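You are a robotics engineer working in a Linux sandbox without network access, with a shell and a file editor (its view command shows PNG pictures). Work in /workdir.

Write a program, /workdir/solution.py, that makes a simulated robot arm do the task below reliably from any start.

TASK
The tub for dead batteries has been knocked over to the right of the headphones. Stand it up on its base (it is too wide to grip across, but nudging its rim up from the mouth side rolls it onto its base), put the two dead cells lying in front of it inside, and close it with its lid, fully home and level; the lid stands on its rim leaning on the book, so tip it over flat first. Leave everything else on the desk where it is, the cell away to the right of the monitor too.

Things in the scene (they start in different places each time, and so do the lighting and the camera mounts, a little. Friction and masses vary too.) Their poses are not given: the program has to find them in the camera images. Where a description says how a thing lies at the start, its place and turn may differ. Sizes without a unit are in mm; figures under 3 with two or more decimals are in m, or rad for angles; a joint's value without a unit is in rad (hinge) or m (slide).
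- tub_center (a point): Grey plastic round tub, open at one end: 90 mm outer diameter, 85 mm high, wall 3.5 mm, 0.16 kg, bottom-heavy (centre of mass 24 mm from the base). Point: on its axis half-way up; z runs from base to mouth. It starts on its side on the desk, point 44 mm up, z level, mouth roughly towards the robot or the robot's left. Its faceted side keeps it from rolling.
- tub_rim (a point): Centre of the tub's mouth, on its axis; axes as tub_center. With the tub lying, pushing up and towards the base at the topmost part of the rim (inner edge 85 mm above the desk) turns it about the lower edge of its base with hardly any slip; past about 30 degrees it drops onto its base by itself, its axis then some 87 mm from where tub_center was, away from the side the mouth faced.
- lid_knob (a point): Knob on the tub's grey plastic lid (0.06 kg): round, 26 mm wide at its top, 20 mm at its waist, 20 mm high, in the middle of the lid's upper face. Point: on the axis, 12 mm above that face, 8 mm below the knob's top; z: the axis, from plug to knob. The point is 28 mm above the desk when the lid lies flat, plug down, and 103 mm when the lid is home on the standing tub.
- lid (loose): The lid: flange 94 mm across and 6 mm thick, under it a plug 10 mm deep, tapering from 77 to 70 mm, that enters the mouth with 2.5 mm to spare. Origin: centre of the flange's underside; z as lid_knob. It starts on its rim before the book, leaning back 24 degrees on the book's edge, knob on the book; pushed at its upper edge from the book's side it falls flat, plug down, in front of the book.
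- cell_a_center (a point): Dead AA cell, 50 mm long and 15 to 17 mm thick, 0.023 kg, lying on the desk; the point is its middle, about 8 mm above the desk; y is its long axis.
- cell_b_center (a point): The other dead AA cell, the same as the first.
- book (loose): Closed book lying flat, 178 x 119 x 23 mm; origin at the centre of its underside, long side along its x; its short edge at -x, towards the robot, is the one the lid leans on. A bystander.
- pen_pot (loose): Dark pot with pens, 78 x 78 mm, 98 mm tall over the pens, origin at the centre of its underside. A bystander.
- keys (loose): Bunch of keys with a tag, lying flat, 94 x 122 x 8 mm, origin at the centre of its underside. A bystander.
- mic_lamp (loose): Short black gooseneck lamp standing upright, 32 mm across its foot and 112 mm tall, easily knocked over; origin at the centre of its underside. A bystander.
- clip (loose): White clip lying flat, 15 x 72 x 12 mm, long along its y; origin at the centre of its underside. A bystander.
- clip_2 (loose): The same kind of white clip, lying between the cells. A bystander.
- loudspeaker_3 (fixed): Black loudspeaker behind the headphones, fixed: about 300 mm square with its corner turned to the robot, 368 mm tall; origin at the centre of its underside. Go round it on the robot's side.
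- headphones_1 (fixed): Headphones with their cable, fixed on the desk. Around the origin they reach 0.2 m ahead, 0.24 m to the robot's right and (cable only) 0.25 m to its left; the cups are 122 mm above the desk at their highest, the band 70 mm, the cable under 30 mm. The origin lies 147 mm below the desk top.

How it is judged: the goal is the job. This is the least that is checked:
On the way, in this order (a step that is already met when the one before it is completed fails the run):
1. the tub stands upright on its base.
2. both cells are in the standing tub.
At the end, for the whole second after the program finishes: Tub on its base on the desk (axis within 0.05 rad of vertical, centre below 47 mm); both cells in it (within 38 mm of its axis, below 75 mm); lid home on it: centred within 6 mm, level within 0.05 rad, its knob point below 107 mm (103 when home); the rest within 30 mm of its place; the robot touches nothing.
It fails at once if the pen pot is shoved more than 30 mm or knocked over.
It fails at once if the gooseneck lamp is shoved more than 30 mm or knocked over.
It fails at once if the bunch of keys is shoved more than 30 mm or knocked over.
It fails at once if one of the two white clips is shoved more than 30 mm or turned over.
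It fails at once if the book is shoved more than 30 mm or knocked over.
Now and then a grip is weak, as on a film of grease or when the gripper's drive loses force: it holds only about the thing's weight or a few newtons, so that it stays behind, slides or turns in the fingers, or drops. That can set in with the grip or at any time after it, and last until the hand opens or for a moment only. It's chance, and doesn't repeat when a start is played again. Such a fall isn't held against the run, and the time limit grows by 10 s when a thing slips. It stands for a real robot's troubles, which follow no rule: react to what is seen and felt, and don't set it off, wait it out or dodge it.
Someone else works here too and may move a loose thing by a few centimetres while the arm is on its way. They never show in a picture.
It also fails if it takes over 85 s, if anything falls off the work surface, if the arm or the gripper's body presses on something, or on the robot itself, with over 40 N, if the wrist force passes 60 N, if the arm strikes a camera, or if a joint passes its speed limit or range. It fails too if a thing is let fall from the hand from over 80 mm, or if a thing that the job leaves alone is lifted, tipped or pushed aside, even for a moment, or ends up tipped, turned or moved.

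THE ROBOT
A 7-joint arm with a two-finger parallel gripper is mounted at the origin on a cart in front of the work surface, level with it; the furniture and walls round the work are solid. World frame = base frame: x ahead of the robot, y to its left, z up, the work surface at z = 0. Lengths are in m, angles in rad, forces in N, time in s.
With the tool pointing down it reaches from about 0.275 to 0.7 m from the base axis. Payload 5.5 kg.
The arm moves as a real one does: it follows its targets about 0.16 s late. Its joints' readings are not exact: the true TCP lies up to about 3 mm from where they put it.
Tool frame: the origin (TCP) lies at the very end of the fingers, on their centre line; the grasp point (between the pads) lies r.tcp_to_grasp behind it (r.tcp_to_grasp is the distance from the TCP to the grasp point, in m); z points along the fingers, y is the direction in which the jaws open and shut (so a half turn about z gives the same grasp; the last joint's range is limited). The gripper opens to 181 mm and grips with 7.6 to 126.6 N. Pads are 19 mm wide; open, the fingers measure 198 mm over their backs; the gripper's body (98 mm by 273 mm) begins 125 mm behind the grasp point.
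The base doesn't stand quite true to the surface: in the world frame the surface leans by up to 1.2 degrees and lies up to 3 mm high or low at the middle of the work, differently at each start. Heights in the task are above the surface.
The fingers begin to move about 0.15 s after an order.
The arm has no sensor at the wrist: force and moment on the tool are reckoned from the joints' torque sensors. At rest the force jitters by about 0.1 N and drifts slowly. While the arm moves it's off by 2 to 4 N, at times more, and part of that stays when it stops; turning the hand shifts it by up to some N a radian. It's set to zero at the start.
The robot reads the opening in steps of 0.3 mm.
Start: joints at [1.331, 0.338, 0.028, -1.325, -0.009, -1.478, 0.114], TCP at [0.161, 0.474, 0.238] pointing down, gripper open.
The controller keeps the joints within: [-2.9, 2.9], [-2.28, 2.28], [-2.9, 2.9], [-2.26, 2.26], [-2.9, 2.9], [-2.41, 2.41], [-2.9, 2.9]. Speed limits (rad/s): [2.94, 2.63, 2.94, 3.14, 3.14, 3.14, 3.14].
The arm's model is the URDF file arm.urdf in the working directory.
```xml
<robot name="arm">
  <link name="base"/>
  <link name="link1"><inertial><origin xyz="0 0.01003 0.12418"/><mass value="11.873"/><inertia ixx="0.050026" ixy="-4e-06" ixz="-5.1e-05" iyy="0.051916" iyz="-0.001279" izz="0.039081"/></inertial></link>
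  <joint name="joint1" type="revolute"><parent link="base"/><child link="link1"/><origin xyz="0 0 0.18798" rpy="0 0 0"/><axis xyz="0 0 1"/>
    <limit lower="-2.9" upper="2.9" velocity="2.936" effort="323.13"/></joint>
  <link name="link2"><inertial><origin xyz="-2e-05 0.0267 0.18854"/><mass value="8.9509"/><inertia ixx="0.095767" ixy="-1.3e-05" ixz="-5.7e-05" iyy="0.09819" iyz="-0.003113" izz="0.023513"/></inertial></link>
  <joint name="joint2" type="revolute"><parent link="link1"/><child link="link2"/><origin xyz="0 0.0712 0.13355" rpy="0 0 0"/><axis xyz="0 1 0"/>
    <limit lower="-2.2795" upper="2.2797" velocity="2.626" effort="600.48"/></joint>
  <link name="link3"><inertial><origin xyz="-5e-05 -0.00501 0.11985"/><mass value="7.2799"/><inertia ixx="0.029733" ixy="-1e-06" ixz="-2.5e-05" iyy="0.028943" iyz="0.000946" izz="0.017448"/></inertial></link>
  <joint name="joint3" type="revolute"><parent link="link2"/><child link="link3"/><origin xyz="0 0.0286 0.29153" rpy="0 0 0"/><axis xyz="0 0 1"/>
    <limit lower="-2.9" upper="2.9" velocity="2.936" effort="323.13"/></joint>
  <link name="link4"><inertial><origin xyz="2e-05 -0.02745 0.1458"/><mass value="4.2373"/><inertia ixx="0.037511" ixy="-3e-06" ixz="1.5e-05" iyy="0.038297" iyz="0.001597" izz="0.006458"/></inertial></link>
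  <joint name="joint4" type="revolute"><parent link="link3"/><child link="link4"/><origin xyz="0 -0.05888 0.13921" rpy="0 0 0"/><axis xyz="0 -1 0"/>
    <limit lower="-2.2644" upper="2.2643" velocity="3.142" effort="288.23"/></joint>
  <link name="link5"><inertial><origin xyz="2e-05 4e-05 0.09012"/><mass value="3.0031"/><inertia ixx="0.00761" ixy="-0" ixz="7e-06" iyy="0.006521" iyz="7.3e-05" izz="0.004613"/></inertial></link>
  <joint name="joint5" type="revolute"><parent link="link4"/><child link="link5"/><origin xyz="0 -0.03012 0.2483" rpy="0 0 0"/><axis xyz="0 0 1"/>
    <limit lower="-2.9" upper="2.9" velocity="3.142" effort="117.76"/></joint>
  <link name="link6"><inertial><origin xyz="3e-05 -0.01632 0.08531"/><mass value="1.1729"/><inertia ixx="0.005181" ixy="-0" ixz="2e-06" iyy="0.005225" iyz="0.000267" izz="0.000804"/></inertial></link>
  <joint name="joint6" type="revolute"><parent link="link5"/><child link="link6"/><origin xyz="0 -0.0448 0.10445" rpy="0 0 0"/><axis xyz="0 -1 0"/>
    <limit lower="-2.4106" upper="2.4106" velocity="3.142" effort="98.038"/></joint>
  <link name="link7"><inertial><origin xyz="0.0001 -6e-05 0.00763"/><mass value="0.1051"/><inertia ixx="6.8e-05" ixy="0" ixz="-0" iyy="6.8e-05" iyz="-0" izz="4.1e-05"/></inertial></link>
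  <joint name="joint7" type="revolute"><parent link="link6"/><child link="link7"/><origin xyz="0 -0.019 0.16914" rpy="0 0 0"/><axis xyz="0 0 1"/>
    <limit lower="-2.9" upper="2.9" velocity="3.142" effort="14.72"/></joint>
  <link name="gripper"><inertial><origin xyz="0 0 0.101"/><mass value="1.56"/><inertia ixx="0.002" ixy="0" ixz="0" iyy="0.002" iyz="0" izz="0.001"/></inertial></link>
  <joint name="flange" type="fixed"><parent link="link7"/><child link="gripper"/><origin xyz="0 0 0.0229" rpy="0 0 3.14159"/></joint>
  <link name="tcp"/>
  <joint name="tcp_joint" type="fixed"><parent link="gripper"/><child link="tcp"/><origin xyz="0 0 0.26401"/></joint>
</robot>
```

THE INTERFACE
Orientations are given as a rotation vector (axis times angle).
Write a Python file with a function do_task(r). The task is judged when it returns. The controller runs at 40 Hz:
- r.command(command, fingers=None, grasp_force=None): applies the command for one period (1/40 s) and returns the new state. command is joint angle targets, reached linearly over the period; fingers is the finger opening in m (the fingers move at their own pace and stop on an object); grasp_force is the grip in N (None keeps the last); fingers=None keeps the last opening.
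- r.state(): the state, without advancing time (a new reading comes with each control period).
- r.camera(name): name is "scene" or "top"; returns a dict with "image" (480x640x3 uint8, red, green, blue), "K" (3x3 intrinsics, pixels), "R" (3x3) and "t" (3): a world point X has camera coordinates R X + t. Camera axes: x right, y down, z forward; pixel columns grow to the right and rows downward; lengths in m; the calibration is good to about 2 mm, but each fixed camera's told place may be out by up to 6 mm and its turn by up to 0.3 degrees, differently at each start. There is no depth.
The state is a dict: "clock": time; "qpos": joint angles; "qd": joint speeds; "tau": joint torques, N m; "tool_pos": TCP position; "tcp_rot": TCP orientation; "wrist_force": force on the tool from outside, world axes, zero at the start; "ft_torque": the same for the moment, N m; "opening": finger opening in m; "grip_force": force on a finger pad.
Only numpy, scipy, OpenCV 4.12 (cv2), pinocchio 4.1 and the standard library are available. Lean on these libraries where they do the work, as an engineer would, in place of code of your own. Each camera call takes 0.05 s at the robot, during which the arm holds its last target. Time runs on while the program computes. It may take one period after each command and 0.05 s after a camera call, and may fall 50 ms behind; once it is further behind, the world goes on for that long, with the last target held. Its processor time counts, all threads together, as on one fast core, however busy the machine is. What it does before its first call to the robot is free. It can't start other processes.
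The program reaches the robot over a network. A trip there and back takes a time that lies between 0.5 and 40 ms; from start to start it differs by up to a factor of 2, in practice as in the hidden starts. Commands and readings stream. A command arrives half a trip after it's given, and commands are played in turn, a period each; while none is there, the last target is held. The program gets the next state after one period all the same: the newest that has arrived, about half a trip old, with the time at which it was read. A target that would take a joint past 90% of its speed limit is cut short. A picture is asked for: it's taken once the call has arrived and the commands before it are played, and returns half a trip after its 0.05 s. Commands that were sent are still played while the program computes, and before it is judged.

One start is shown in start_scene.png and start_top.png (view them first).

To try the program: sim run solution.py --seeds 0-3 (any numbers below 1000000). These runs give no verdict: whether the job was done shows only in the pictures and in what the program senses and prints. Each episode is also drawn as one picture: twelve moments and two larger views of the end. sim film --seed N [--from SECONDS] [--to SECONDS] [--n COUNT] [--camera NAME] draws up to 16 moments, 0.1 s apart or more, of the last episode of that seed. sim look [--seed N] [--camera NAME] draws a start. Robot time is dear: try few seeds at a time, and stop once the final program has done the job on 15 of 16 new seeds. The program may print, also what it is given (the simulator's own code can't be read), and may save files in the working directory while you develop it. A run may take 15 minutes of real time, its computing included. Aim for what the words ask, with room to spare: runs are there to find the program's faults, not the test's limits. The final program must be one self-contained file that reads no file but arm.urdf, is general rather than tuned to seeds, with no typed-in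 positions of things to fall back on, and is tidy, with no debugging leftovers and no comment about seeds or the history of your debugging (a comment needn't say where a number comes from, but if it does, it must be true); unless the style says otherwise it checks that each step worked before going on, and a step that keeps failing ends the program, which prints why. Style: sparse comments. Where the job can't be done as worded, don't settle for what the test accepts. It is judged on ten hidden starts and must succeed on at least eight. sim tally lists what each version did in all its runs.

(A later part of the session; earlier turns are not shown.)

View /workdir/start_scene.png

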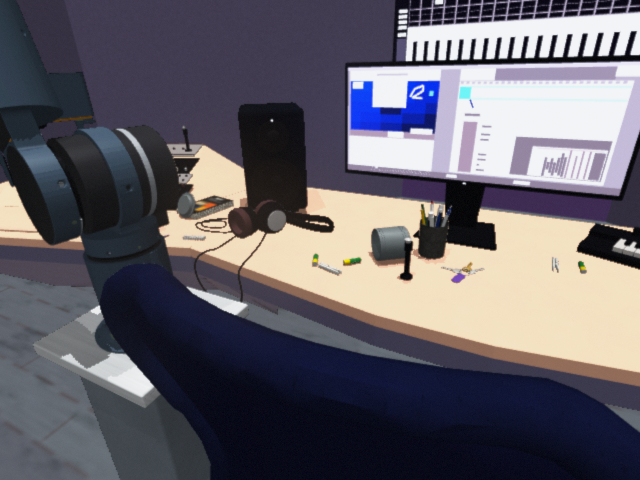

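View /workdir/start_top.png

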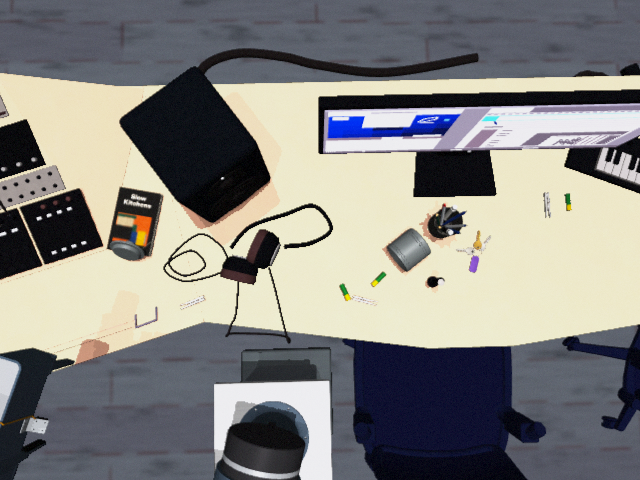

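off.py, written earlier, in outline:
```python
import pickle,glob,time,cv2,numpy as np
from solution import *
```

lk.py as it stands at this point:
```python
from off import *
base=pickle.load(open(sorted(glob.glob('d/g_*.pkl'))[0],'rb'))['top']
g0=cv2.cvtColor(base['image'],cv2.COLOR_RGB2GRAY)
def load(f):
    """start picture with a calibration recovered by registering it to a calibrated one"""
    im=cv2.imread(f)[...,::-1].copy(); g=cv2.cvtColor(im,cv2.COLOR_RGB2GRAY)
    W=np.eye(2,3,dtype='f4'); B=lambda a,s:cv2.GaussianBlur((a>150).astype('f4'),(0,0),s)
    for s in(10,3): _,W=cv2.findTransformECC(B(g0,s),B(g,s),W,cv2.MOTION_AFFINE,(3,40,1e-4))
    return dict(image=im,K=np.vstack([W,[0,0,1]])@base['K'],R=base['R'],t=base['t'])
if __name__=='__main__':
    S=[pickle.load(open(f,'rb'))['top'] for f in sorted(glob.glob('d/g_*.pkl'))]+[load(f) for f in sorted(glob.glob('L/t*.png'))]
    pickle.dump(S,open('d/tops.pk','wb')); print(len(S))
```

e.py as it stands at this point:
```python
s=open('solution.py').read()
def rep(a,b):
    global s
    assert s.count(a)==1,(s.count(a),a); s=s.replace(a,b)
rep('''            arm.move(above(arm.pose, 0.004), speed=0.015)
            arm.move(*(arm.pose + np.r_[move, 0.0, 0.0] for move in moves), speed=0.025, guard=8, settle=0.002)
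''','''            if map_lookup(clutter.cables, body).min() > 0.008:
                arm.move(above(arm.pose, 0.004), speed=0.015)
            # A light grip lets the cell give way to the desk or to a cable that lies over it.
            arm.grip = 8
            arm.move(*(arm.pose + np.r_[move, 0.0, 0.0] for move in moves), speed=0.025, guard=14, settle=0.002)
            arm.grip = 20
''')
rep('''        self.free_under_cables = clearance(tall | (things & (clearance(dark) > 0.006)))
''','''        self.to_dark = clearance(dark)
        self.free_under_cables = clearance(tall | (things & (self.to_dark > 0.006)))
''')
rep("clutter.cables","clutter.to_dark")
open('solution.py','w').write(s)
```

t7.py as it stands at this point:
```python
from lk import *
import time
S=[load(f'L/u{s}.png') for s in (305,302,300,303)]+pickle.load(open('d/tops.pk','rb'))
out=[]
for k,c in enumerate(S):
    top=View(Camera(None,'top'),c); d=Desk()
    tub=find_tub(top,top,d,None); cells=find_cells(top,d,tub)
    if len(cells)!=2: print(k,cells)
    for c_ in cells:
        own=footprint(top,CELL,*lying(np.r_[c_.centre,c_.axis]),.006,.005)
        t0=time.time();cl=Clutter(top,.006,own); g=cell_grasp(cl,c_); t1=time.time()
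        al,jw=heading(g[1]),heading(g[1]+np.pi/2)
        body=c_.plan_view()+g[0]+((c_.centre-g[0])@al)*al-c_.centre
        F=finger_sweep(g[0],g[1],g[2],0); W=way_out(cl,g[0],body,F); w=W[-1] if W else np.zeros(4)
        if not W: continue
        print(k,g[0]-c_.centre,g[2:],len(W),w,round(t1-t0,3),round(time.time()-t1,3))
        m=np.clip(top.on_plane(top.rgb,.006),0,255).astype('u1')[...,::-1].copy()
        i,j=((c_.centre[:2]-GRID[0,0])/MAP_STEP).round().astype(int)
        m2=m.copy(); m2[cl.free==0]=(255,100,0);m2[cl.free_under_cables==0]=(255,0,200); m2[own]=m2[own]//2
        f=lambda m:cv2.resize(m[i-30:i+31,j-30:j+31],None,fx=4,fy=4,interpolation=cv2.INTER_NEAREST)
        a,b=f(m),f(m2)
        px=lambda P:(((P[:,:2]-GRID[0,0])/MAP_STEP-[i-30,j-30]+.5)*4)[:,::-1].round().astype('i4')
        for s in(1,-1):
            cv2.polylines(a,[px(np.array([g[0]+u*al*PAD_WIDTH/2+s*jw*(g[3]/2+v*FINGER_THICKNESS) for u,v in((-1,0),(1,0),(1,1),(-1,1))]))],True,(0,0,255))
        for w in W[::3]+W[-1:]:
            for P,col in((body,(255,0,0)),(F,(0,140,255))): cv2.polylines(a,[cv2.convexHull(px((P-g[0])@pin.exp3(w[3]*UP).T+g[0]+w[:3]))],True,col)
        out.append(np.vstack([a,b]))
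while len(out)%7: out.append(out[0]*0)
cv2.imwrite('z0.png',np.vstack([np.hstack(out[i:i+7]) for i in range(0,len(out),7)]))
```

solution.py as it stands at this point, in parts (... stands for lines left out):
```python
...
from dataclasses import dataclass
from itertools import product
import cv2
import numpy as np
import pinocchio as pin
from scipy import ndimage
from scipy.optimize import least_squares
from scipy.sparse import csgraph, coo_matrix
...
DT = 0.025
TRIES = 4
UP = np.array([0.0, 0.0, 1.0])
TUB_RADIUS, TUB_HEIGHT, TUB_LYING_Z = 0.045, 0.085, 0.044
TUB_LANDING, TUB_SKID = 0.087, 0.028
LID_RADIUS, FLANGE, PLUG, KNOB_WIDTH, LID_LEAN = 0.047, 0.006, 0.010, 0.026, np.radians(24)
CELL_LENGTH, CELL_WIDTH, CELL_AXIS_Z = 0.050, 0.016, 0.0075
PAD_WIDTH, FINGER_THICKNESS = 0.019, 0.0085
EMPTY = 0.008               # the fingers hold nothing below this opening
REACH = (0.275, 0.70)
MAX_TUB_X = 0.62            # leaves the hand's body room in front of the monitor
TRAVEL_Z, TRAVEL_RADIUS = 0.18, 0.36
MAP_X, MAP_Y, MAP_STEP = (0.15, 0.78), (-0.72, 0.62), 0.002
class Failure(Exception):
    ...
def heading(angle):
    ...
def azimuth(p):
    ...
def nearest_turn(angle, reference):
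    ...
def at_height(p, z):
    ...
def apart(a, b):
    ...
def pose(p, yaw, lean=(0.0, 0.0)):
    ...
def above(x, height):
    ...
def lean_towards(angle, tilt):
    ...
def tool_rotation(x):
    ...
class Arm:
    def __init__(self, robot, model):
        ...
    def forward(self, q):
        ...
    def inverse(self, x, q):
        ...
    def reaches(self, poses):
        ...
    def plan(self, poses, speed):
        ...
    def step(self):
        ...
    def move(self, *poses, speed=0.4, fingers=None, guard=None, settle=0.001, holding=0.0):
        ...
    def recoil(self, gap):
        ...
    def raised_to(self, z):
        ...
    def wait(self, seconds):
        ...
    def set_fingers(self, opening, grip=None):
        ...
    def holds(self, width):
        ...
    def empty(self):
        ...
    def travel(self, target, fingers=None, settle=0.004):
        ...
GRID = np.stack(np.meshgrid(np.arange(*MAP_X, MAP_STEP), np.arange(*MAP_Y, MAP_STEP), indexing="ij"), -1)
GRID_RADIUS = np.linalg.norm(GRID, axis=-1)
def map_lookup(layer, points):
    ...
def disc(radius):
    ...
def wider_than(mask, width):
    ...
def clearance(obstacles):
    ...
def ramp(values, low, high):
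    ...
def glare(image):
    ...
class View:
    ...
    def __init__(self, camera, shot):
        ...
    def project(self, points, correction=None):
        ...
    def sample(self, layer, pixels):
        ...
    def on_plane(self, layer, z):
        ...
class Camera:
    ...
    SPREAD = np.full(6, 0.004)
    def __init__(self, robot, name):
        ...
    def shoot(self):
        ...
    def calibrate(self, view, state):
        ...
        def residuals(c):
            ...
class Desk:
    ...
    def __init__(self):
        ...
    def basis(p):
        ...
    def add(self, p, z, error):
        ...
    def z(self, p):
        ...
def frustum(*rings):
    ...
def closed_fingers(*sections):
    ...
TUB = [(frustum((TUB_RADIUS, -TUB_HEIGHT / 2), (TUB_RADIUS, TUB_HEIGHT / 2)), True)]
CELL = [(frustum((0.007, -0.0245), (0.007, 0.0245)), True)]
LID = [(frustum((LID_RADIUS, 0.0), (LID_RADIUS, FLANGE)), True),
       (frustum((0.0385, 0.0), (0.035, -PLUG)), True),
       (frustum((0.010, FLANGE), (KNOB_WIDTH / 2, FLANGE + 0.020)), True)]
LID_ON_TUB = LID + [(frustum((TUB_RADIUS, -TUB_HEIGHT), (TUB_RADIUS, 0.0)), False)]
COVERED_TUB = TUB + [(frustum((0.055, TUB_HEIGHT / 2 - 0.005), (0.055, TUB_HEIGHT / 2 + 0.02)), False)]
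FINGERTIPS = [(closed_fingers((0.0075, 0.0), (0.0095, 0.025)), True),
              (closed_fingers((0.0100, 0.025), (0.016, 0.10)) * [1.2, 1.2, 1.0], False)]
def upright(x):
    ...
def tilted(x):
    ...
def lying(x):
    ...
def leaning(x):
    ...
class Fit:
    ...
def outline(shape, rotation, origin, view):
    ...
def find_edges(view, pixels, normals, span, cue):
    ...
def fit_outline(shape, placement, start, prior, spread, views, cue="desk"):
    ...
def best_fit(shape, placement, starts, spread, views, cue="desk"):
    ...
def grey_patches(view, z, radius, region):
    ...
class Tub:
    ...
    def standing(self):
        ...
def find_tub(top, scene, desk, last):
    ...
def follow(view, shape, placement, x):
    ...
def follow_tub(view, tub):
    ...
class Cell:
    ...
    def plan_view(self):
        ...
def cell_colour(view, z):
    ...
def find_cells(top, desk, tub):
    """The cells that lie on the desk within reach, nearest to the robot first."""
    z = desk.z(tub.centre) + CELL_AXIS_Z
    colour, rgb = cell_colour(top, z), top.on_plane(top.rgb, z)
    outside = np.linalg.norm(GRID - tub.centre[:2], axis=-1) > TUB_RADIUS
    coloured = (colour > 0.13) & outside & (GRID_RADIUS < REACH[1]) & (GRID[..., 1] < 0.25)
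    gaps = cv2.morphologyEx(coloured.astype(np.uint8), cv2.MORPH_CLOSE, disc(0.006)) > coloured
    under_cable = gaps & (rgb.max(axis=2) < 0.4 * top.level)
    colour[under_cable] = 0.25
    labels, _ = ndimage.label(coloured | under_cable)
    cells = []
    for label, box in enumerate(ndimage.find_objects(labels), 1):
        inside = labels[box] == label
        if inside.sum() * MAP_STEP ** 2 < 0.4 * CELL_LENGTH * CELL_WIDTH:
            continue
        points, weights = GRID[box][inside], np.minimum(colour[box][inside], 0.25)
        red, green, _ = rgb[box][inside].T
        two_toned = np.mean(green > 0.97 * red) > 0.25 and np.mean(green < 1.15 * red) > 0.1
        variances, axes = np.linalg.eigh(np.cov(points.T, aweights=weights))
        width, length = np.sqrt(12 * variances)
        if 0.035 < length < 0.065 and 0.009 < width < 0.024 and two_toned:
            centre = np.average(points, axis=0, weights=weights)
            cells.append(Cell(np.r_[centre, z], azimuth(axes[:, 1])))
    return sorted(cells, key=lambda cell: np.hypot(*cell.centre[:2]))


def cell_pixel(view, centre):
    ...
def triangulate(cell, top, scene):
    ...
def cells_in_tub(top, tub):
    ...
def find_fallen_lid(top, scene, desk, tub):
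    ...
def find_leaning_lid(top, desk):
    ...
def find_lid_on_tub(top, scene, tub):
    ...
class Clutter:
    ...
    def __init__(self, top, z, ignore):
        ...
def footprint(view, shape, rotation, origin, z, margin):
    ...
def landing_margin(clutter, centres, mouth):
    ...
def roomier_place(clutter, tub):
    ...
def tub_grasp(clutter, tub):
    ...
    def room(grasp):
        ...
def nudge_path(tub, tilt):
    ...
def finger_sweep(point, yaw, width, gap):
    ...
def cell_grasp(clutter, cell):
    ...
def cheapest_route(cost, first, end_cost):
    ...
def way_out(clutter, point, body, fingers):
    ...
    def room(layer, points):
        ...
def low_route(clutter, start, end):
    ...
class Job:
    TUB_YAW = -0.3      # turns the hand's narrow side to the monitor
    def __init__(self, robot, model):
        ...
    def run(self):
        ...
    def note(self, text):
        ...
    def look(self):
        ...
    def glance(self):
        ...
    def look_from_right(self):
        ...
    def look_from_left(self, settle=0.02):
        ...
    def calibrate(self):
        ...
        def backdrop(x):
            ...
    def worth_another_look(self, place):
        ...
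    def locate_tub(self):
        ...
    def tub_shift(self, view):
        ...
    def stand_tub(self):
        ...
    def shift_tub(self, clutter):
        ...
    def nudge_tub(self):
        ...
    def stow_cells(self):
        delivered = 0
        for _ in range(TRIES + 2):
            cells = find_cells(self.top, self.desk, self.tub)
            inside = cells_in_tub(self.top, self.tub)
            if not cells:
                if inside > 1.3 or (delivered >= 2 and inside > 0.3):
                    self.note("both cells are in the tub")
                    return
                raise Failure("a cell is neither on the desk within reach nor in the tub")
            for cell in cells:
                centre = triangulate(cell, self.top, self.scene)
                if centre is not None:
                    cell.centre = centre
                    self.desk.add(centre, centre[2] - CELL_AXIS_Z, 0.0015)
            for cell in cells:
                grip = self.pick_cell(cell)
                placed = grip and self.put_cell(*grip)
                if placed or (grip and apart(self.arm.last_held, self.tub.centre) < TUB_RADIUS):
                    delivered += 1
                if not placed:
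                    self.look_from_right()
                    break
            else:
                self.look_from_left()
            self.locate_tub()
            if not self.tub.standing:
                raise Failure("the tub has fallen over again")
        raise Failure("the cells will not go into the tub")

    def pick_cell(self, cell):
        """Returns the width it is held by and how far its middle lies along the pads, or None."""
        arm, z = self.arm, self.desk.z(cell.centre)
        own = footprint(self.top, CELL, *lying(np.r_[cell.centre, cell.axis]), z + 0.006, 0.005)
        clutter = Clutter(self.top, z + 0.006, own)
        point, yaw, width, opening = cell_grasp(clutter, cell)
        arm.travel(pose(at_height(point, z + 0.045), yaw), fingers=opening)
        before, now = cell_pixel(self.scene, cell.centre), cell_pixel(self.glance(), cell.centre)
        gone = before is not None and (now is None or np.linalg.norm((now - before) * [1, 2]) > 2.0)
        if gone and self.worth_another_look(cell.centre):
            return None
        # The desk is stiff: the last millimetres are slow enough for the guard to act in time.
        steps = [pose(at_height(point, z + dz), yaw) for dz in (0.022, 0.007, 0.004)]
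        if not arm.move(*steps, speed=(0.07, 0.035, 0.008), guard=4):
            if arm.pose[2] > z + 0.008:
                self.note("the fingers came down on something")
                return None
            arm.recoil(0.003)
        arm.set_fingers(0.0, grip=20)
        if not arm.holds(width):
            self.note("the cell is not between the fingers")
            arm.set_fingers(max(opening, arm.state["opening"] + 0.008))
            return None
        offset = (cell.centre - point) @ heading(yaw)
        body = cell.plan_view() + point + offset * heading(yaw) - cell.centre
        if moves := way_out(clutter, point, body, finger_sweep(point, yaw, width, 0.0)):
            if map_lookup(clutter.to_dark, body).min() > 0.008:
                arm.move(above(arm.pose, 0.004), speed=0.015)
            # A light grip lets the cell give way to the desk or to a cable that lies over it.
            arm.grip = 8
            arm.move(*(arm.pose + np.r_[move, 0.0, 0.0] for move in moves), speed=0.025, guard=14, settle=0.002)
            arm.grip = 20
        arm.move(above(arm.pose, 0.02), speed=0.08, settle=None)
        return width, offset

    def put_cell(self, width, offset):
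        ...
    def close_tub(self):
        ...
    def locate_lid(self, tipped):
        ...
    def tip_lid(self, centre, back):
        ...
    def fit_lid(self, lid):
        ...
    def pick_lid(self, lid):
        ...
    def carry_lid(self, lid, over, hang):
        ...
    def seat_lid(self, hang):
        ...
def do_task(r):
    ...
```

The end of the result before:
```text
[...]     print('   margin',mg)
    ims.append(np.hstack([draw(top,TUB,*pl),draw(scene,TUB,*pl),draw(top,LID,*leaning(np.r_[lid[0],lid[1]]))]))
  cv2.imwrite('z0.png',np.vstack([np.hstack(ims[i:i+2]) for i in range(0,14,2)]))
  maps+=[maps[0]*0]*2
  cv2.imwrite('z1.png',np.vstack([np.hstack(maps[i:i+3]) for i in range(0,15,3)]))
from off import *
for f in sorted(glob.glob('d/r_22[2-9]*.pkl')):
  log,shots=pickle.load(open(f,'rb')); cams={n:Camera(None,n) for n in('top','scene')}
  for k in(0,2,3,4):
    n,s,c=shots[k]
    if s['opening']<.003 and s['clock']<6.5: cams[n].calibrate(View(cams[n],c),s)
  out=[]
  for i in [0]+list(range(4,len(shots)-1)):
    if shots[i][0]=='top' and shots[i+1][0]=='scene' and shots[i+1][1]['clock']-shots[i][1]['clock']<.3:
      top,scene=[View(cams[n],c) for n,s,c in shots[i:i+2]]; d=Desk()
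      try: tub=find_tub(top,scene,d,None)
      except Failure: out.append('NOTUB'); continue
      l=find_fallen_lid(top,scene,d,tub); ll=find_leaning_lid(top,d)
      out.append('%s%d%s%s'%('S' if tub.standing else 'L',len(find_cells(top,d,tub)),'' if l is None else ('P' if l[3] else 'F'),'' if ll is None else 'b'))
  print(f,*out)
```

```bash
cd /workdir && cp pics/look_70.png L/u400.png; cat > t9.py <<'E'
from off import *
log,shots=pickle.load(open('d/r_24546976.pkl','rb'))
c=[x for x in shots if x[0]=='top'][-1][2]
top=View(Camera(None,'top'),c); im=c['image']; v=glare(im.astype('f4'))
print(top.level,top.tint)
for u,w in((375,290),(370,300),(385,310),(400,310),(350,310),(420,280),(270,100),(275,140)): print(u,w,im[w,u],v[w,u],top.rgb[w,u])
cl=Clutter(top,.006,np.zeros(GRID.shape[:2],bool))
m=np.clip(top.on_plane(top.rgb,0),0,255).astype('u1')[...,::-1].copy(); m[cl.free==0]=(255,100,0); m[cl.free_above==0]=(0,0,255); m[cl.free_over_cables==0]=0
m=m[::-1,::-1][:,15:655]
cv2.imwrite('z0.png',np.vstack([np.hstack([im[...,::-1],np.clip(v*3,0,255).astype('u1')[...,::-1]]),np.hstack([np.clip(top.rgb,0,255).astype('u1')[...,::-1],cv2.resize(m,(640,480))])]))
E
python3 t9.py
```

View /workdir/z0.png

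```text
236.82777404785156 0.6169992685317993
375 290 [138  97  78] [32.9052 26.6649 30.8289] [120.6655  78.5488  53.6582]
370 300 [140  99  78] [30.6711 25.2658 29.7903] [124.2768  81.8434  54.5868]
385 310 [136  95  73] [29.7948 24.7266 30.8841] [120.2562  77.8193  47.9197]
400 310 [138  97  76] [30.5121 25.1451 32.8633] [122.0975  79.7155  49.5185]
350 310 [239 193 157] [29.713  24.7053 27.5977] [236.8898 186.3488 145.1066]
420 280 [240 193 157] [41.7854 31.5788 33.172 ] [237.0603 184.2368 142.3451]
270 100 [136  97  77] [22.2449 17.3496 17.659 ] [124.6269  85.4653  63.7562]
275 140 [131  91  71] [22.7522 16.24   15.0442] [118.8523  79.845   59.464 ]
```

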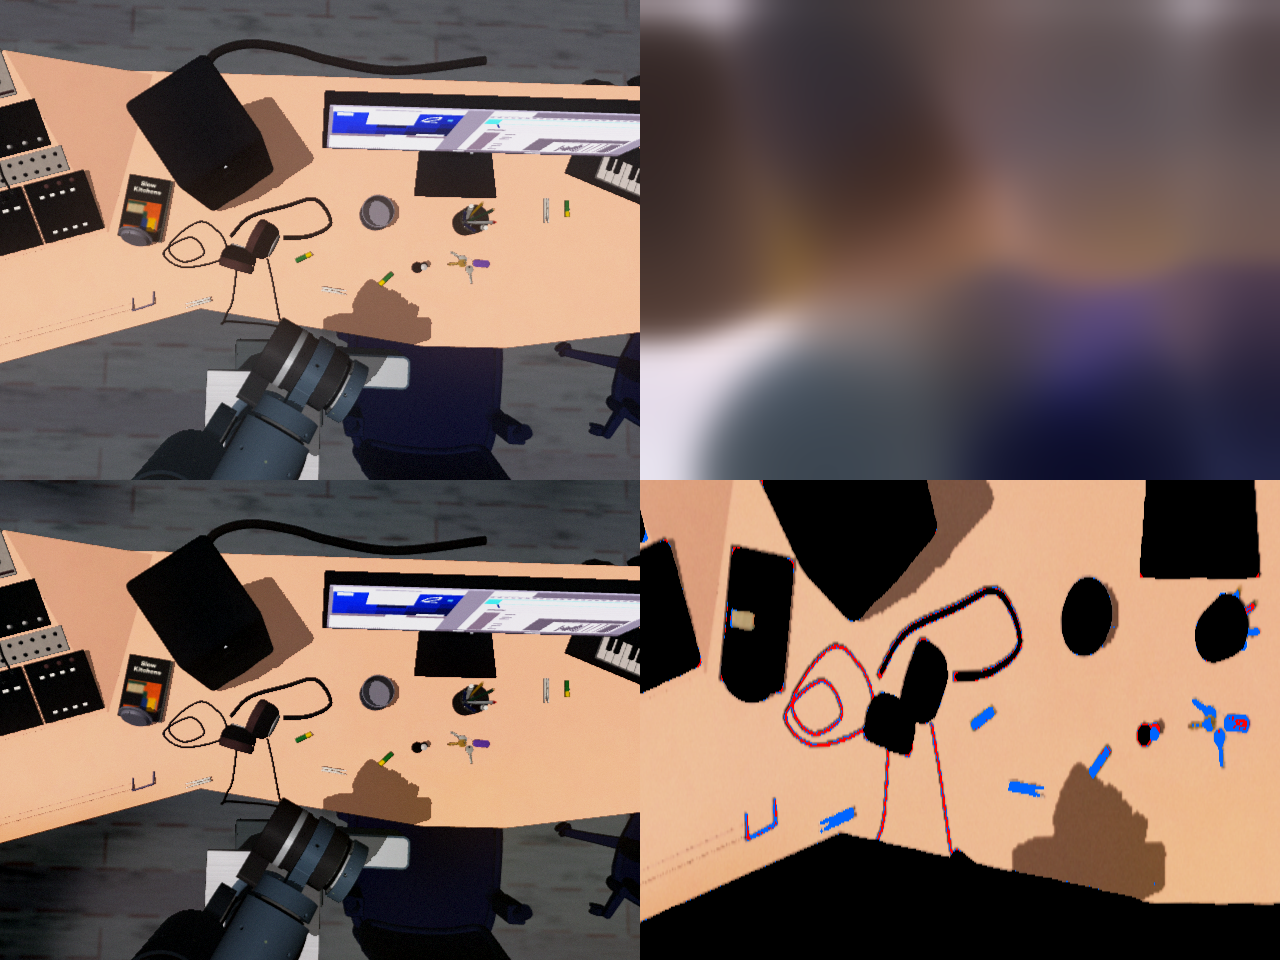

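```bash
cd /workdir && cat > t10.py <<'E'
from off import *
log,shots=pickle.load(open('d/r_24546976.pkl','rb'))
cams={n:Camera(None,n) for n in('top','scene')}
for k in(0,2,3,4):
    n,s,c=shots[k]
    if s['opening']<.003 and s['clock']<6.5: print(n,cams[n].calibrate(View(cams[n],c),s))
print([(x[0],round(x[1]['clock'],1)) for x in shots])
top,scene=[View(cams[n],[x for x in shots if x[0]==n][-1][2]) for n in('top','scene')]; d=Desk()
tub=find_tub(top,scene,d,None); cells=find_cells(top,d,tub); print(tub,cells)
for c_ in cells:
    print(triangulate(c_,top,scene))
    own=footprint(top,CELL,*lying(np.r_[c_.centre,c_.axis]),.006,.005); cl=Clutter(top,.006,own)
    try: print(cell_grasp(cl,c_))
    except Failure as e: print(e)
E
python3 t10.py
```

```text
top True
top True
scene True
[('top', 2.0), ('scene', 2.0), ('top', 5.1), ('scene', 5.2), ('scene', 7.1), ('top', 8.2), ('scene', 8.3), ('scene', 9.6), ('top', 13.7), ('scene', 13.8)]
Tub(centre=array([ 0.601 , -0.2989,  0.0447]), mouth=None) [Cell(centre=array([ 0.2127, -0.3497,  0.0075]), axis=np.float64(1.5311457029121287)), Cell(centre=array([ 0.4729, -0.0974,  0.0075]), axis=np.float64(2.050033962947059)), Cell(centre=array([ 0.4187, -0.3335,  0.0075]), axis=np.float64(2.332080692917155))]
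None
there is no room for the fingers beside the cell
[ 0.4727 -0.0976  0.0075]
(array([ 0.4729, -0.0974,  0.0075]), np.float64(-1.0915586906427341), 0.016, 0.04)
[ 0.4186 -0.3331  0.009 ]
(array([ 0.4187, -0.3335,  0.0075]), np.float64(-0.8095119606726376), 0.016, 0.04)
```

```bash
cd /workdir && cat > t11.py <<'E'
from lk import *
S=[load(f) for f in sorted(glob.glob('L/u*.png'))]+pickle.load(open('d/tops.pk','rb'))
for f in sorted(glob.glob('d/r_*.pkl')):
    S+=[x[2] for x in pickle.load(open(f,'rb'))[1] if x[0]=='top']
print(len(S)); R=[]
for k,c in enumerate(S):
    top=View(Camera(None,'top'),c); z=.0075
    colour, rgb = cell_colour(top, z), top.on_plane(top.rgb, z); warm=top.on_plane(top.warm,z)
    coloured = (colour > 0.13) & (GRID_RADIUS < REACH[1]) & (GRID[..., 1] < 0.25)
    gaps = cv2.morphologyEx(coloured.astype(np.uint8), cv2.MORPH_CLOSE, disc(0.006)) > coloured
    uc = gaps & (rgb.max(axis=2) < 0.4 * top.level); colour[uc]=.25
    labels,_=ndimage.label(coloured|uc)
    for label, box in enumerate(ndimage.find_objects(labels), 1):
        inside = labels[box] == label
        if inside.sum()*4<250: continue
        pts,w=GRID[box][inside],np.minimum(colour[box][inside],.25); r,g,b=rgb[box][inside].T
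        v,_=np.linalg.eigh(np.cov(pts.T,aweights=w)); wd,ln=np.sqrt(12*v)
        if not(.03<ln<.07 and .007<wd<.027): continue
        ring=(cv2.dilate((labels==label).astype('u1'),disc(.012))>0)&(labels!=label)
        R.append([k,*pts.mean(0),ln*1e3,wd*1e3,np.mean(g>.97*r),np.mean(g<1.15*r),np.mean(g>1.3*r),np.median(g)/top.level,np.percentile(g,85)/top.level,np.mean(warm[ring]>45),np.median(colour[box][inside])])
R=np.array(R); np.set_printoptions(precision=2,threshold=100000); good=(R[:,10]>.6)
print(good.sum()); print(np.percentile(R[good],[0,1,10,50,90,99,100],axis=0)); print(R[~good]); print(R[good][np.argsort(R[good,9])[:6]])
E
python3 t11.py
```

```text
287
377
[[  0.     0.28  -0.44  30.14   9.18   0.52   0.09   0.     0.18   0.34   0.62   0.27]
 [  1.76   0.29  -0.42  39.63  11.56   0.54   0.25   0.31   0.28   0.46   0.68   0.3 ]
 [ 18.6    0.32  -0.39  47.18  13.26   0.61   0.34   0.48   0.44   0.7    0.94   0.37]
 [107.     0.41  -0.24  47.94  13.61   0.68   0.41   0.54   0.52   0.8    1.     0.39]
 [261.     0.47  -0.07  48.74  14.16   0.83   0.47   0.6    0.64   0.92   1.     0.41]
 [284.24   0.55  -0.02  49.71  14.68   0.86   0.57   0.69   0.68   0.94   1.     0.43]
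 [286.     0.56  -0.01  50.79  15.45   1.     0.7    0.85   0.71   0.95   1.     0.55]]
[[ 85.     0.18  -0.28  63.58   8.68   1.     0.     0.75   0.09   0.1    0.     0.15]
 [ 85.     0.58  -0.34  45.23  15.62   0.66   0.36   0.59   0.46   0.76   0.07   0.4 ]
 [ 86.     0.17  -0.28  56.72   7.4    1.     0.     0.73   0.09   0.1    0.     0.15]
 [ 86.     0.59  -0.34  45.12  15.51   0.66   0.35   0.59   0.46   0.76   0.07   0.4 ]
 [ 87.     0.59  -0.34  45.24  15.48   0.66   0.35   0.58   0.46   0.75   0.07   0.4 ]
 [ 88.     0.17  -0.28  43.99   8.96   1.     0.     0.61   0.09   0.1    0.     0.17]
 [ 88.     0.58  -0.34  45.26  15.55   0.66   0.36   0.59   0.46   0.76   0.07   0.4 ]
 [ 89.     0.17  -0.29  34.62   7.94   1.     0.     0.57   0.09   0.11   0.     0.16]
 [ 89.     0.59  -0.34  45.18  15.56   0.67   0.36   0.59   0.46   0.76   0.07   0.4 ]
 [ 90.     0.18  -0.28  63.35   7.74   1.     0.     0.73   0.09   0.11   0.     0.16]
 [ 90.     0.58  -0.34  45.48  15.67   0.65   0.36   0.57   0.46   0.75   0.07   0.4 ]
 [ 91.     0.18  -0.28  56.55   7.67   1.     0.01   0.63   0.09   0.1    0.     0.16]
 [ 91.     0.59  -0.34  45.14  15.55   0.67   0.35   0.58   0.46   0.75   0.07   0.4 ]
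 [ 96.     0.58  -0.35  45.75  15.51   0.67   0.35   0.6    0.49   0.72   0.06   0.39]
 [ 96.     0.6   -0.32  44.02  15.04   0.8    0.23   0.73   0.42   0.59   0.18   0.41]
 [ 97.     0.58  -0.36  45.68  15.58   0.67   0.36   0.59   0.49   0.73   0.06   0.39]
 [ 97.     0.6   -0.32  44.57  15.05   0.79   0.25   0.71   0.43   0.58   0.19   0.4 ]
 [ 98.     0.58  -0.35  45.79  15.48   0.68   0.35   0.6    0.49   0.73   0.07   0.39]
 [ 98.     0.6   -0.32  44.12  15.05   0.8    0.23   0.72   0.43   0.6    0.19   0.4 ]
 [102.     0.52  -0.24  48.59  15.02   0.69   0.34   0.64   0.47   0.71   0.09   0.39]
 [102.     0.53  -0.21  49.75  14.64   0.69   0.32   0.62   0.48   0.69   0.24   0.38]
 [103.     0.52  -0.24  48.77  15.07   0.69   0.33   0.63   0.47   0.71   0.09   0.39]
 [103.     0.53  -0.21  49.69  14.68   0.69   0.33   0.63   0.48   0.69   0.22   0.38]
 [110.     0.54  -0.4   49.04  15.13   0.7    0.32   0.66   0.52   0.75   0.39   0.38]
 [110.     0.55  -0.36  43.46  13.74   0.68   0.35   0.61   0.24   0.38   0.1    0.34]
 [111.     0.54  -0.4   49.09  15.12   0.7    0.33   0.66   0.52   0.74   0.4    0.38]
 [111.     0.55  -0.36  43.99  13.77   0.67   0.35   0.61   0.24   0.38   0.09   0.33]
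 [116.     0.52  -0.4   47.67  13.69   0.75   0.32   0.67   0.6    0.84   0.09   0.38]
 [116.     0.54  -0.36  47.9   13.95   0.79   0.32   0.68   0.62   0.88   0.07   0.39]
 [117.     0.52  -0.4   47.88  13.7    0.75   0.33   0.66   0.6    0.83   0.09   0.39]
 [117.     0.54  -0.36  48.1   13.96   0.8    0.32   0.68   0.61   0.88   0.08   0.39]
 [118.     0.52  -0.4   47.87  14.03   0.75   0.32   0.67   0.61   0.83   0.09   0.39]
 [118.     0.54  -0.36  48.12  14.     0.8    0.32   0.67   0.62   0.88   0.07   0.39]
 [123.     0.19  -0.3   50.65   8.04   1.     0.03   0.64   0.08   0.09   0.     0.16]
 [125.     0.52  -0.38  48.7   13.77   0.7    0.32   0.61   0.48   0.74   0.05   0.4 ]
 [125.     0.53  -0.36  44.71  13.77   0.76   0.28   0.66   0.48   0.69   0.12   0.39]
 [126.     0.51  -0.38  49.04  13.76   0.7    0.32   0.61   0.48   0.74   0.05   0.4 ]
 [126.     0.53  -0.36  44.59  13.86   0.76   0.27   0.66   0.48   0.7    0.12   0.4 ]
 [127.     0.52  -0.38  48.84  13.83   0.7    0.32   0.61   0.5    0.76   0.05   0.41]
 [127.     0.53  -0.36  44.42  13.74   0.76   0.28   0.66   0.5    0.72   0.11   0.39]
 [133.     0.52  -0.42  47.37  15.1    0.72   0.33   0.64   0.44   0.78   0.14   0.36]
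 [133.     0.52  -0.4   43.29  12.57   0.68   0.36   0.63   0.49   0.71   0.09   0.34]
 [134.     0.52  -0.42  47.54  15.34   0.73   0.33   0.64   0.45   0.77   0.13   0.36]
 [134.     0.52  -0.4   43.03  12.57   0.68   0.36   0.64   0.5    0.72   0.09   0.34]
 [135.     0.52  -0.42  47.39  15.61   0.73   0.33   0.63   0.44   0.78   0.13   0.36]
 [135.     0.52  -0.4   43.24  12.66   0.68   0.35   0.64   0.5    0.73   0.1    0.34]
 [141.     0.57  -0.34  46.77  13.55   0.78   0.31   0.69   0.54   0.75   0.14   0.36]
 [141.     0.59  -0.3   47.16  13.52   0.78   0.31   0.67   0.59   0.86   0.09   0.38]
 [142.     0.57  -0.34  47.06  13.47   0.76   0.32   0.67   0.55   0.75   0.13   0.36]
 [142.     0.59  -0.3   47.16  13.53   0.79   0.31   0.67   0.59   0.87   0.09   0.38]
 [143.     0.57  -0.34  46.95  13.77   0.77   0.32   0.68   0.53   0.75   0.14   0.37]
 [143.     0.59  -0.3   47.2   13.55   0.79   0.31   0.67   0.6    0.86   0.09   0.38]
 [150.     0.57  -0.36  44.53  13.63   0.78   0.35   0.63   0.59   0.89   0.08   0.39]
 [150.     0.59  -0.33  41.08  13.68   0.88   0.2    0.78   0.56   0.81   0.14   0.41]
 [151.     0.57  -0.36  44.37  13.79   0.77   0.35   0.62   0.59   0.88   0.08   0.39]
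 [151.     0.59  -0.33  41.19  13.71   0.87   0.2    0.77   0.57   0.8    0.14   0.42]
 [152.     0.57  -0.36  44.32  13.9    0.78   0.35   0.62   0.6    0.9    0.08   0.4 ]
 [152.     0.59  -0.33  41.77  13.75   0.87   0.21   0.75   0.58   0.81   0.14   0.41]
 [153.     0.57  -0.36  44.53  13.65   0.78   0.35   0.63   0.59   0.88   0.08   0.4 ]
 [153.     0.59  -0.33  41.13  13.68   0.88   0.2    0.78   0.57   0.81   0.14   0.41]
 [159.     0.56  -0.36  47.93  15.65   0.71   0.36   0.62   0.46   0.74   0.09   0.37]
 [159.     0.57  -0.34  42.66  14.15   0.83   0.22   0.78   0.46   0.64   0.16   0.45]
 [160.     0.56  -0.36  48.05  15.81   0.71   0.36   0.61   0.47   0.74   0.09   0.37]
 [160.     0.57  -0.34  42.85  14.07   0.82   0.21   0.78   0.46   0.64   0.15   0.46]
 [161.     0.56  -0.36  48.01  15.67   0.71   0.36   0.62   0.47   0.75   0.09   0.38]
 [161.     0.57  -0.34  42.48  14.16   0.83   0.21   0.78   0.47   0.65   0.16   0.47]
 [162.     0.56  -0.36  47.99  15.56   0.72   0.36   0.62   0.47   0.73   0.09   0.37]
 [162.     0.57  -0.34  42.57  14.21   0.82   0.2    0.77   0.46   0.63   0.15   0.46]
 [163.     0.56  -0.36  48.07  15.6    0.72   0.35   0.62   0.47   0.75   0.08   0.37]
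 [163.     0.57  -0.34  42.59  14.2    0.82   0.21   0.78   0.46   0.65   0.15   0.45]
 [164.     0.56  -0.36  47.94  15.72   0.72   0.36   0.62   0.47   0.74   0.09   0.37]
 [164.     0.57  -0.34  42.62  14.19   0.82   0.22   0.77   0.46   0.64   0.15   0.45]
 [165.     0.56  -0.36  48.09  15.49   0.72   0.35   0.63   0.49   0.76   0.08   0.38]
 [165.     0.57  -0.34  42.66  14.12   0.83   0.21   0.77   0.48   0.67   0.16   0.46]
 [166.     0.56  -0.36  47.87  15.71   0.71   0.36   0.62   0.47   0.74   0.08   0.37]
 [166.     0.57  -0.34  42.58  14.23   0.82   0.21   0.78   0.46   0.65   0.15   0.46]
 [172.     0.56  -0.37  54.75  15.11   0.74   0.29   0.69   0.5    0.77   0.07   0.4 ]
 [173.     0.56  -0.37  54.55  15.04   0.74   0.29   0.68   0.5    0.77   0.08   0.42]
 [174.     0.56  -0.37  54.69  15.15   0.75   0.29   0.68   0.51   0.78   0.08   0.42]
 [179.     0.44  -0.14  45.58  11.2    0.74   0.32   0.68   0.28   0.44   0.57   0.39]
 [183.     0.53  -0.36  48.59  14.53   0.7    0.32   0.65   0.26   0.41   0.01   0.33]
 [183.     0.54  -0.33  44.3   14.47   0.78   0.25   0.74   0.25   0.39   0.12   0.41]
 [184.     0.53  -0.36  48.58  14.7    0.7    0.33   0.65   0.27   0.42   0.01   0.33]
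 [184.     0.54  -0.33  44.35  14.55   0.77   0.26   0.74   0.26   0.4    0.12   0.4 ]
 [185.     0.53  -0.36  48.5   14.6    0.7    0.32   0.65   0.27   0.42   0.01   0.32]
 [185.     0.54  -0.33  44.4   14.3    0.78   0.25   0.75   0.26   0.4    0.12   0.4 ]
 [186.     0.53  -0.36  48.49  14.57   0.69   0.33   0.65   0.27   0.41   0.01   0.33]
 [186.     0.54  -0.33  44.38  14.49   0.77   0.26   0.74   0.25   0.4    0.12   0.41]
 [192.     0.48  -0.42  47.67  14.16   0.68   0.37   0.56   0.5    0.75   0.13   0.38]
 [192.     0.49  -0.4   43.    13.11   0.79   0.27   0.66   0.49   0.69   0.27   0.38]
 [193.     0.48  -0.42  47.81  14.19   0.68   0.38   0.55   0.51   0.76   0.13   0.38]
 [193.     0.49  -0.4   42.92  13.06   0.79   0.27   0.66   0.49   0.69   0.27   0.38]
 [194.     0.48  -0.42  47.65  14.07   0.69   0.37   0.56   0.51   0.76   0.14   0.38]
 [194.     0.49  -0.4   42.92  13.07   0.79   0.27   0.65   0.49   0.69   0.29   0.37]
 [195.     0.48  -0.42  47.76  13.84   0.68   0.37   0.57   0.52   0.76   0.15   0.38]
 [195.     0.49  -0.4   42.77  13.1    0.79   0.28   0.65   0.49   0.7    0.28   0.38]
 [212.     0.2   -0.35  37.11   9.29   1.     0.06   0.23   0.13   0.14   0.     0.25]
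 [214.     0.37  -0.29  38.31   7.28   1.     0.12   0.     0.35   0.38   0.35   0.17]
 [218.     0.47  -0.45  48.8   15.17   0.68   0.34   0.63   0.42   0.63   0.03   0.37]
 [218.     0.47  -0.42  47.83  15.02   0.71   0.31   0.67   0.42   0.64   0.05   0.39]
 [219.     0.47  -0.45  49.24  15.06   0.68   0.34   0.64   0.42   0.63   0.03   0.38]
 [219.     0.47  -0.42  48.18  14.97   0.71   0.32   0.67   0.42   0.64   0.05   0.39]
 [220.     0.47  -0.45  49.07  15.14   0.67   0.35   0.63   0.42   0.64   0.03   0.38]
 [220.     0.47  -0.42  48.21  15.03   0.71   0.31   0.67   0.43   0.65   0.05   0.39]
 [226.     0.51  -0.38  48.85  15.85   0.7    0.33   0.65   0.44   0.74   0.17   0.39]
 [227.     0.51  -0.38  49.12  15.94   0.7    0.32   0.65   0.45   0.73   0.15   0.39]
 [228.     0.51  -0.38  49.03  16.01   0.69   0.33   0.63   0.46   0.75   0.29   0.39]
 [235.     0.58  -0.29  45.59  13.79   0.78   0.27   0.71   0.54   0.79   0.17   0.39]
 [235.     0.59  -0.32  49.98  13.88   0.7    0.33   0.62   0.55   0.78   0.04   0.39]
 [236.     0.58  -0.29  45.15  13.78   0.79   0.28   0.71   0.54   0.78   0.15   0.4 ]
 [236.     0.59  -0.32  49.74  13.94   0.69   0.34   0.62   0.55   0.79   0.04   0.39]
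 [237.     0.58  -0.29  45.42  14.04   0.8    0.27   0.72   0.56   0.81   0.17   0.4 ]
 [237.     0.59  -0.32  49.84  13.98   0.69   0.34   0.62   0.57   0.8    0.05   0.4 ]
 [243.     0.58  -0.37  37.38  14.48   0.6    0.43   0.54   0.45   0.75   0.45   0.37]
 [243.     0.59  -0.34  36.19  13.78   0.78   0.25   0.69   0.45   0.62   0.41   0.44]
 [244.     0.58  -0.37  37.29  14.53   0.6    0.43   0.52   0.45   0.75   0.45   0.37]
 [244.     0.59  -0.34  36.19  13.88   0.79   0.24   0.68   0.45   0.63   0.42   0.42]
 [245.     0.58  -0.37  37.32  14.52   0.6    0.43   0.52   0.46   0.76   0.44   0.37]
 [245.     0.59  -0.34  36.15  13.73   0.78   0.25   0.69   0.46   0.63   0.42   0.43]
 [267.     0.57  -0.37  42.17  13.95   0.69   0.36   0.62   0.57   0.83   0.06   0.39]
 [267.     0.59  -0.34  41.92  13.36   0.82   0.22   0.74   0.53   0.76   0.13   0.39]
 [268.     0.57  -0.37  42.45  13.89   0.67   0.37   0.61   0.56   0.84   0.06   0.39]
 [268.     0.59  -0.34  41.85  13.52   0.82   0.23   0.74   0.53   0.76   0.13   0.39]
 [269.     0.57  -0.37  42.46  13.9    0.68   0.37   0.61   0.57   0.83   0.06   0.39]
 [269.     0.59  -0.34  41.96  13.3    0.81   0.23   0.73   0.53   0.76   0.13   0.39]
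 [270.     0.21  -0.34  34.88   8.75   1.     0.08   0.71   0.06   0.07   0.     0.25]
 [285.     0.2   -0.35  62.7   11.47   0.87   0.56   0.24   0.05   0.06   0.     0.2 ]
 [286.     0.2   -0.34  58.13   9.57   0.94   0.46   0.24   0.05   0.06   0.     0.25]]
[[284.     0.41  -0.33  47.61  13.39   0.59   0.44   0.53   0.18   0.34   1.     0.37]
 [223.     0.41  -0.39  48.13  13.37   0.57   0.51   0.45   0.26   0.45   0.9    0.33]
 [181.     0.44  -0.15  46.1   13.1    0.66   0.38   0.58   0.28   0.46   1.     0.37]
 [180.     0.44  -0.15  46.16  13.13   0.67   0.39   0.59   0.28   0.46   1.     0.38]
 [178.     0.44  -0.15  46.97  12.96   0.67   0.38   0.58   0.28   0.46   1.     0.38]
 [ 16.     0.44  -0.15  46.25  13.19   0.66   0.39   0.57   0.28   0.47   1.     0.37]]
```

```bash
cd /workdir && cat > e.py <<'E'
s=open('solution.py').read()
def rep(a,b):
    global s
    assert s.count(a)==1,(s.count(a),a); s=s.replace(a,b)
rep('''        variances, axes =''','''        vivid = np.percentile(green, 85) > 0.22 * top.level and np.median(colour[box][inside]) > 0.2
        variances, axes =''')
rep("and two_toned:","and two_toned and vivid:")
rep('''            if map_lookup(clutter.to_dark, body).min() > 0.008:
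                arm.move(above(arm.pose, 0.004), speed=0.015)
            # A light grip lets the cell give way to the desk or to a cable that lies over it.
            arm.grip = 8
            arm.move(*(arm.pose + np.r_[move, 0.0, 0.0] for move in moves), speed=0.025, guard=14, settle=0.002)
''','''            under_cable = map_lookup(clutter.to_dark, body).min() < 0.008
            start = above(arm.pose, 0.0 if under_cable else 0.002)
            arm.grip = 8    # lets the cell give way to the desk or the cable
            arm.move(*(start + np.r_[move, 0.0, 0.0] for move in moves), speed=0.025, guard=14, settle=0.002)
''')
rep('''            if not cells:
                if inside > 1.3 or (delivered >= 2 and inside > 0.3):
                    self.note("both cells are in the tub")
                    return
                raise''','''            evidence = [inside > 1.3, delivered >= 2, not cells]
            if inside > 0.3 and sum(evidence) >= 2:
                self.note("both cells are in the tub")
                return
            if not cells:
                raise''')
open('solution.py','w').write(s)
E
python3 e.py; sed -i 's/(305,302,300,303)/(400,305,302,300,303)/' t7.py; python3 t7.py; python3 t10.py | tail -5; echo "print(R[good][np.argsort(R[good,3])[:6]]); print(R[good][np.argsort(R[good,4])[:5]])" >> t11.py; python3 t11.py | tail -11
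```

View /workdir/z0.png

```text
0 [-0.0019  0.0023  0.    ] (0.016, 0.04) 3 [0.003 0.009 0.    0.   ] 0.019 0.032
1 [ 0.0026 -0.0014  0.    ] (0.016, 0.04) 3 [0.    0.009 0.    0.   ] 0.019 0.03
2 [-0.0033 -0.0167  0.    ] (0.016, 0.034) 12 [ 0.03   -0.015   0.      1.0472] 0.019 0.03
13 [0. 0. 0.] (0.016, 0.04) 2 [0.003  0.     0.     0.3491] 0.018 0.03
25 [-0.0025  0.0017  0.    ] (0.016, 0.04) 3 [-0.003  0.009  0.     0.   ] 0.018 0.03
48 [-0.0098 -0.0139  0.    ] (0.016, 0.024) 3 [ 0.     -0.009   0.     -0.3491] 0.018 0.03
76 [0. 0. 0.] (0.016, 0.04) 2 [0.003 0.006 0.    0.   ] 0.018 0.03
Tub(centre=array([ 0.601 , -0.2989,  0.0447]), mouth=None) [Cell(centre=array([ 0.4729, -0.0974,  0.0075]), axis=np.float64(2.050033962947059)), Cell(centre=array([ 0.4187, -0.3335,  0.0075]), axis=np.float64(2.332080692917155))]
[ 0.4727 -0.0976  0.0075]
(array([ 0.4729, -0.0974,  0.0075]), np.float64(-1.0915586906427341), 0.016, 0.04)
[ 0.4186 -0.3331  0.009 ]
(array([ 0.4187, -0.3335,  0.0075]), np.float64(-0.8095119606726376), 0.016, 0.04)
[[231.     0.47  -0.13  30.14  13.61   1.     0.09   0.85   0.54   0.61   0.77   0.5 ]
 [214.     0.33  -0.3   36.54  15.45   0.78   0.37   0.6    0.41   0.53   0.73   0.55]
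 [253.     0.54  -0.41  39.59  13.5    0.77   0.39   0.56   0.68   0.93   0.74   0.37]
 [252.     0.54  -0.41  39.63  13.49   0.78   0.39   0.55   0.68   0.93   0.73   0.37]
 [254.     0.54  -0.41  39.63  13.64   0.78   0.4    0.56   0.69   0.93   0.76   0.37]
 [278.     0.53  -0.42  43.53  13.59   0.86   0.25   0.68   0.62   0.85   0.77   0.38]]
[[155.     0.33  -0.35  43.66   9.18   0.52   0.53   0.41   0.66   0.91   0.62   0.35]
 [242.     0.48  -0.19  47.43  11.25   0.56   0.7    0.     0.53   0.79   1.     0.27]
 [  0.     0.48  -0.18  47.56  11.5    0.59   0.63   0.06   0.52   0.79   1.     0.28]
 [241.     0.48  -0.19  47.17  11.55   0.57   0.65   0.06   0.52   0.78   1.     0.28]
 [239.     0.48  -0.19  46.96  11.57   0.55   0.64   0.05   0.52   0.79   1.     0.28]]
```

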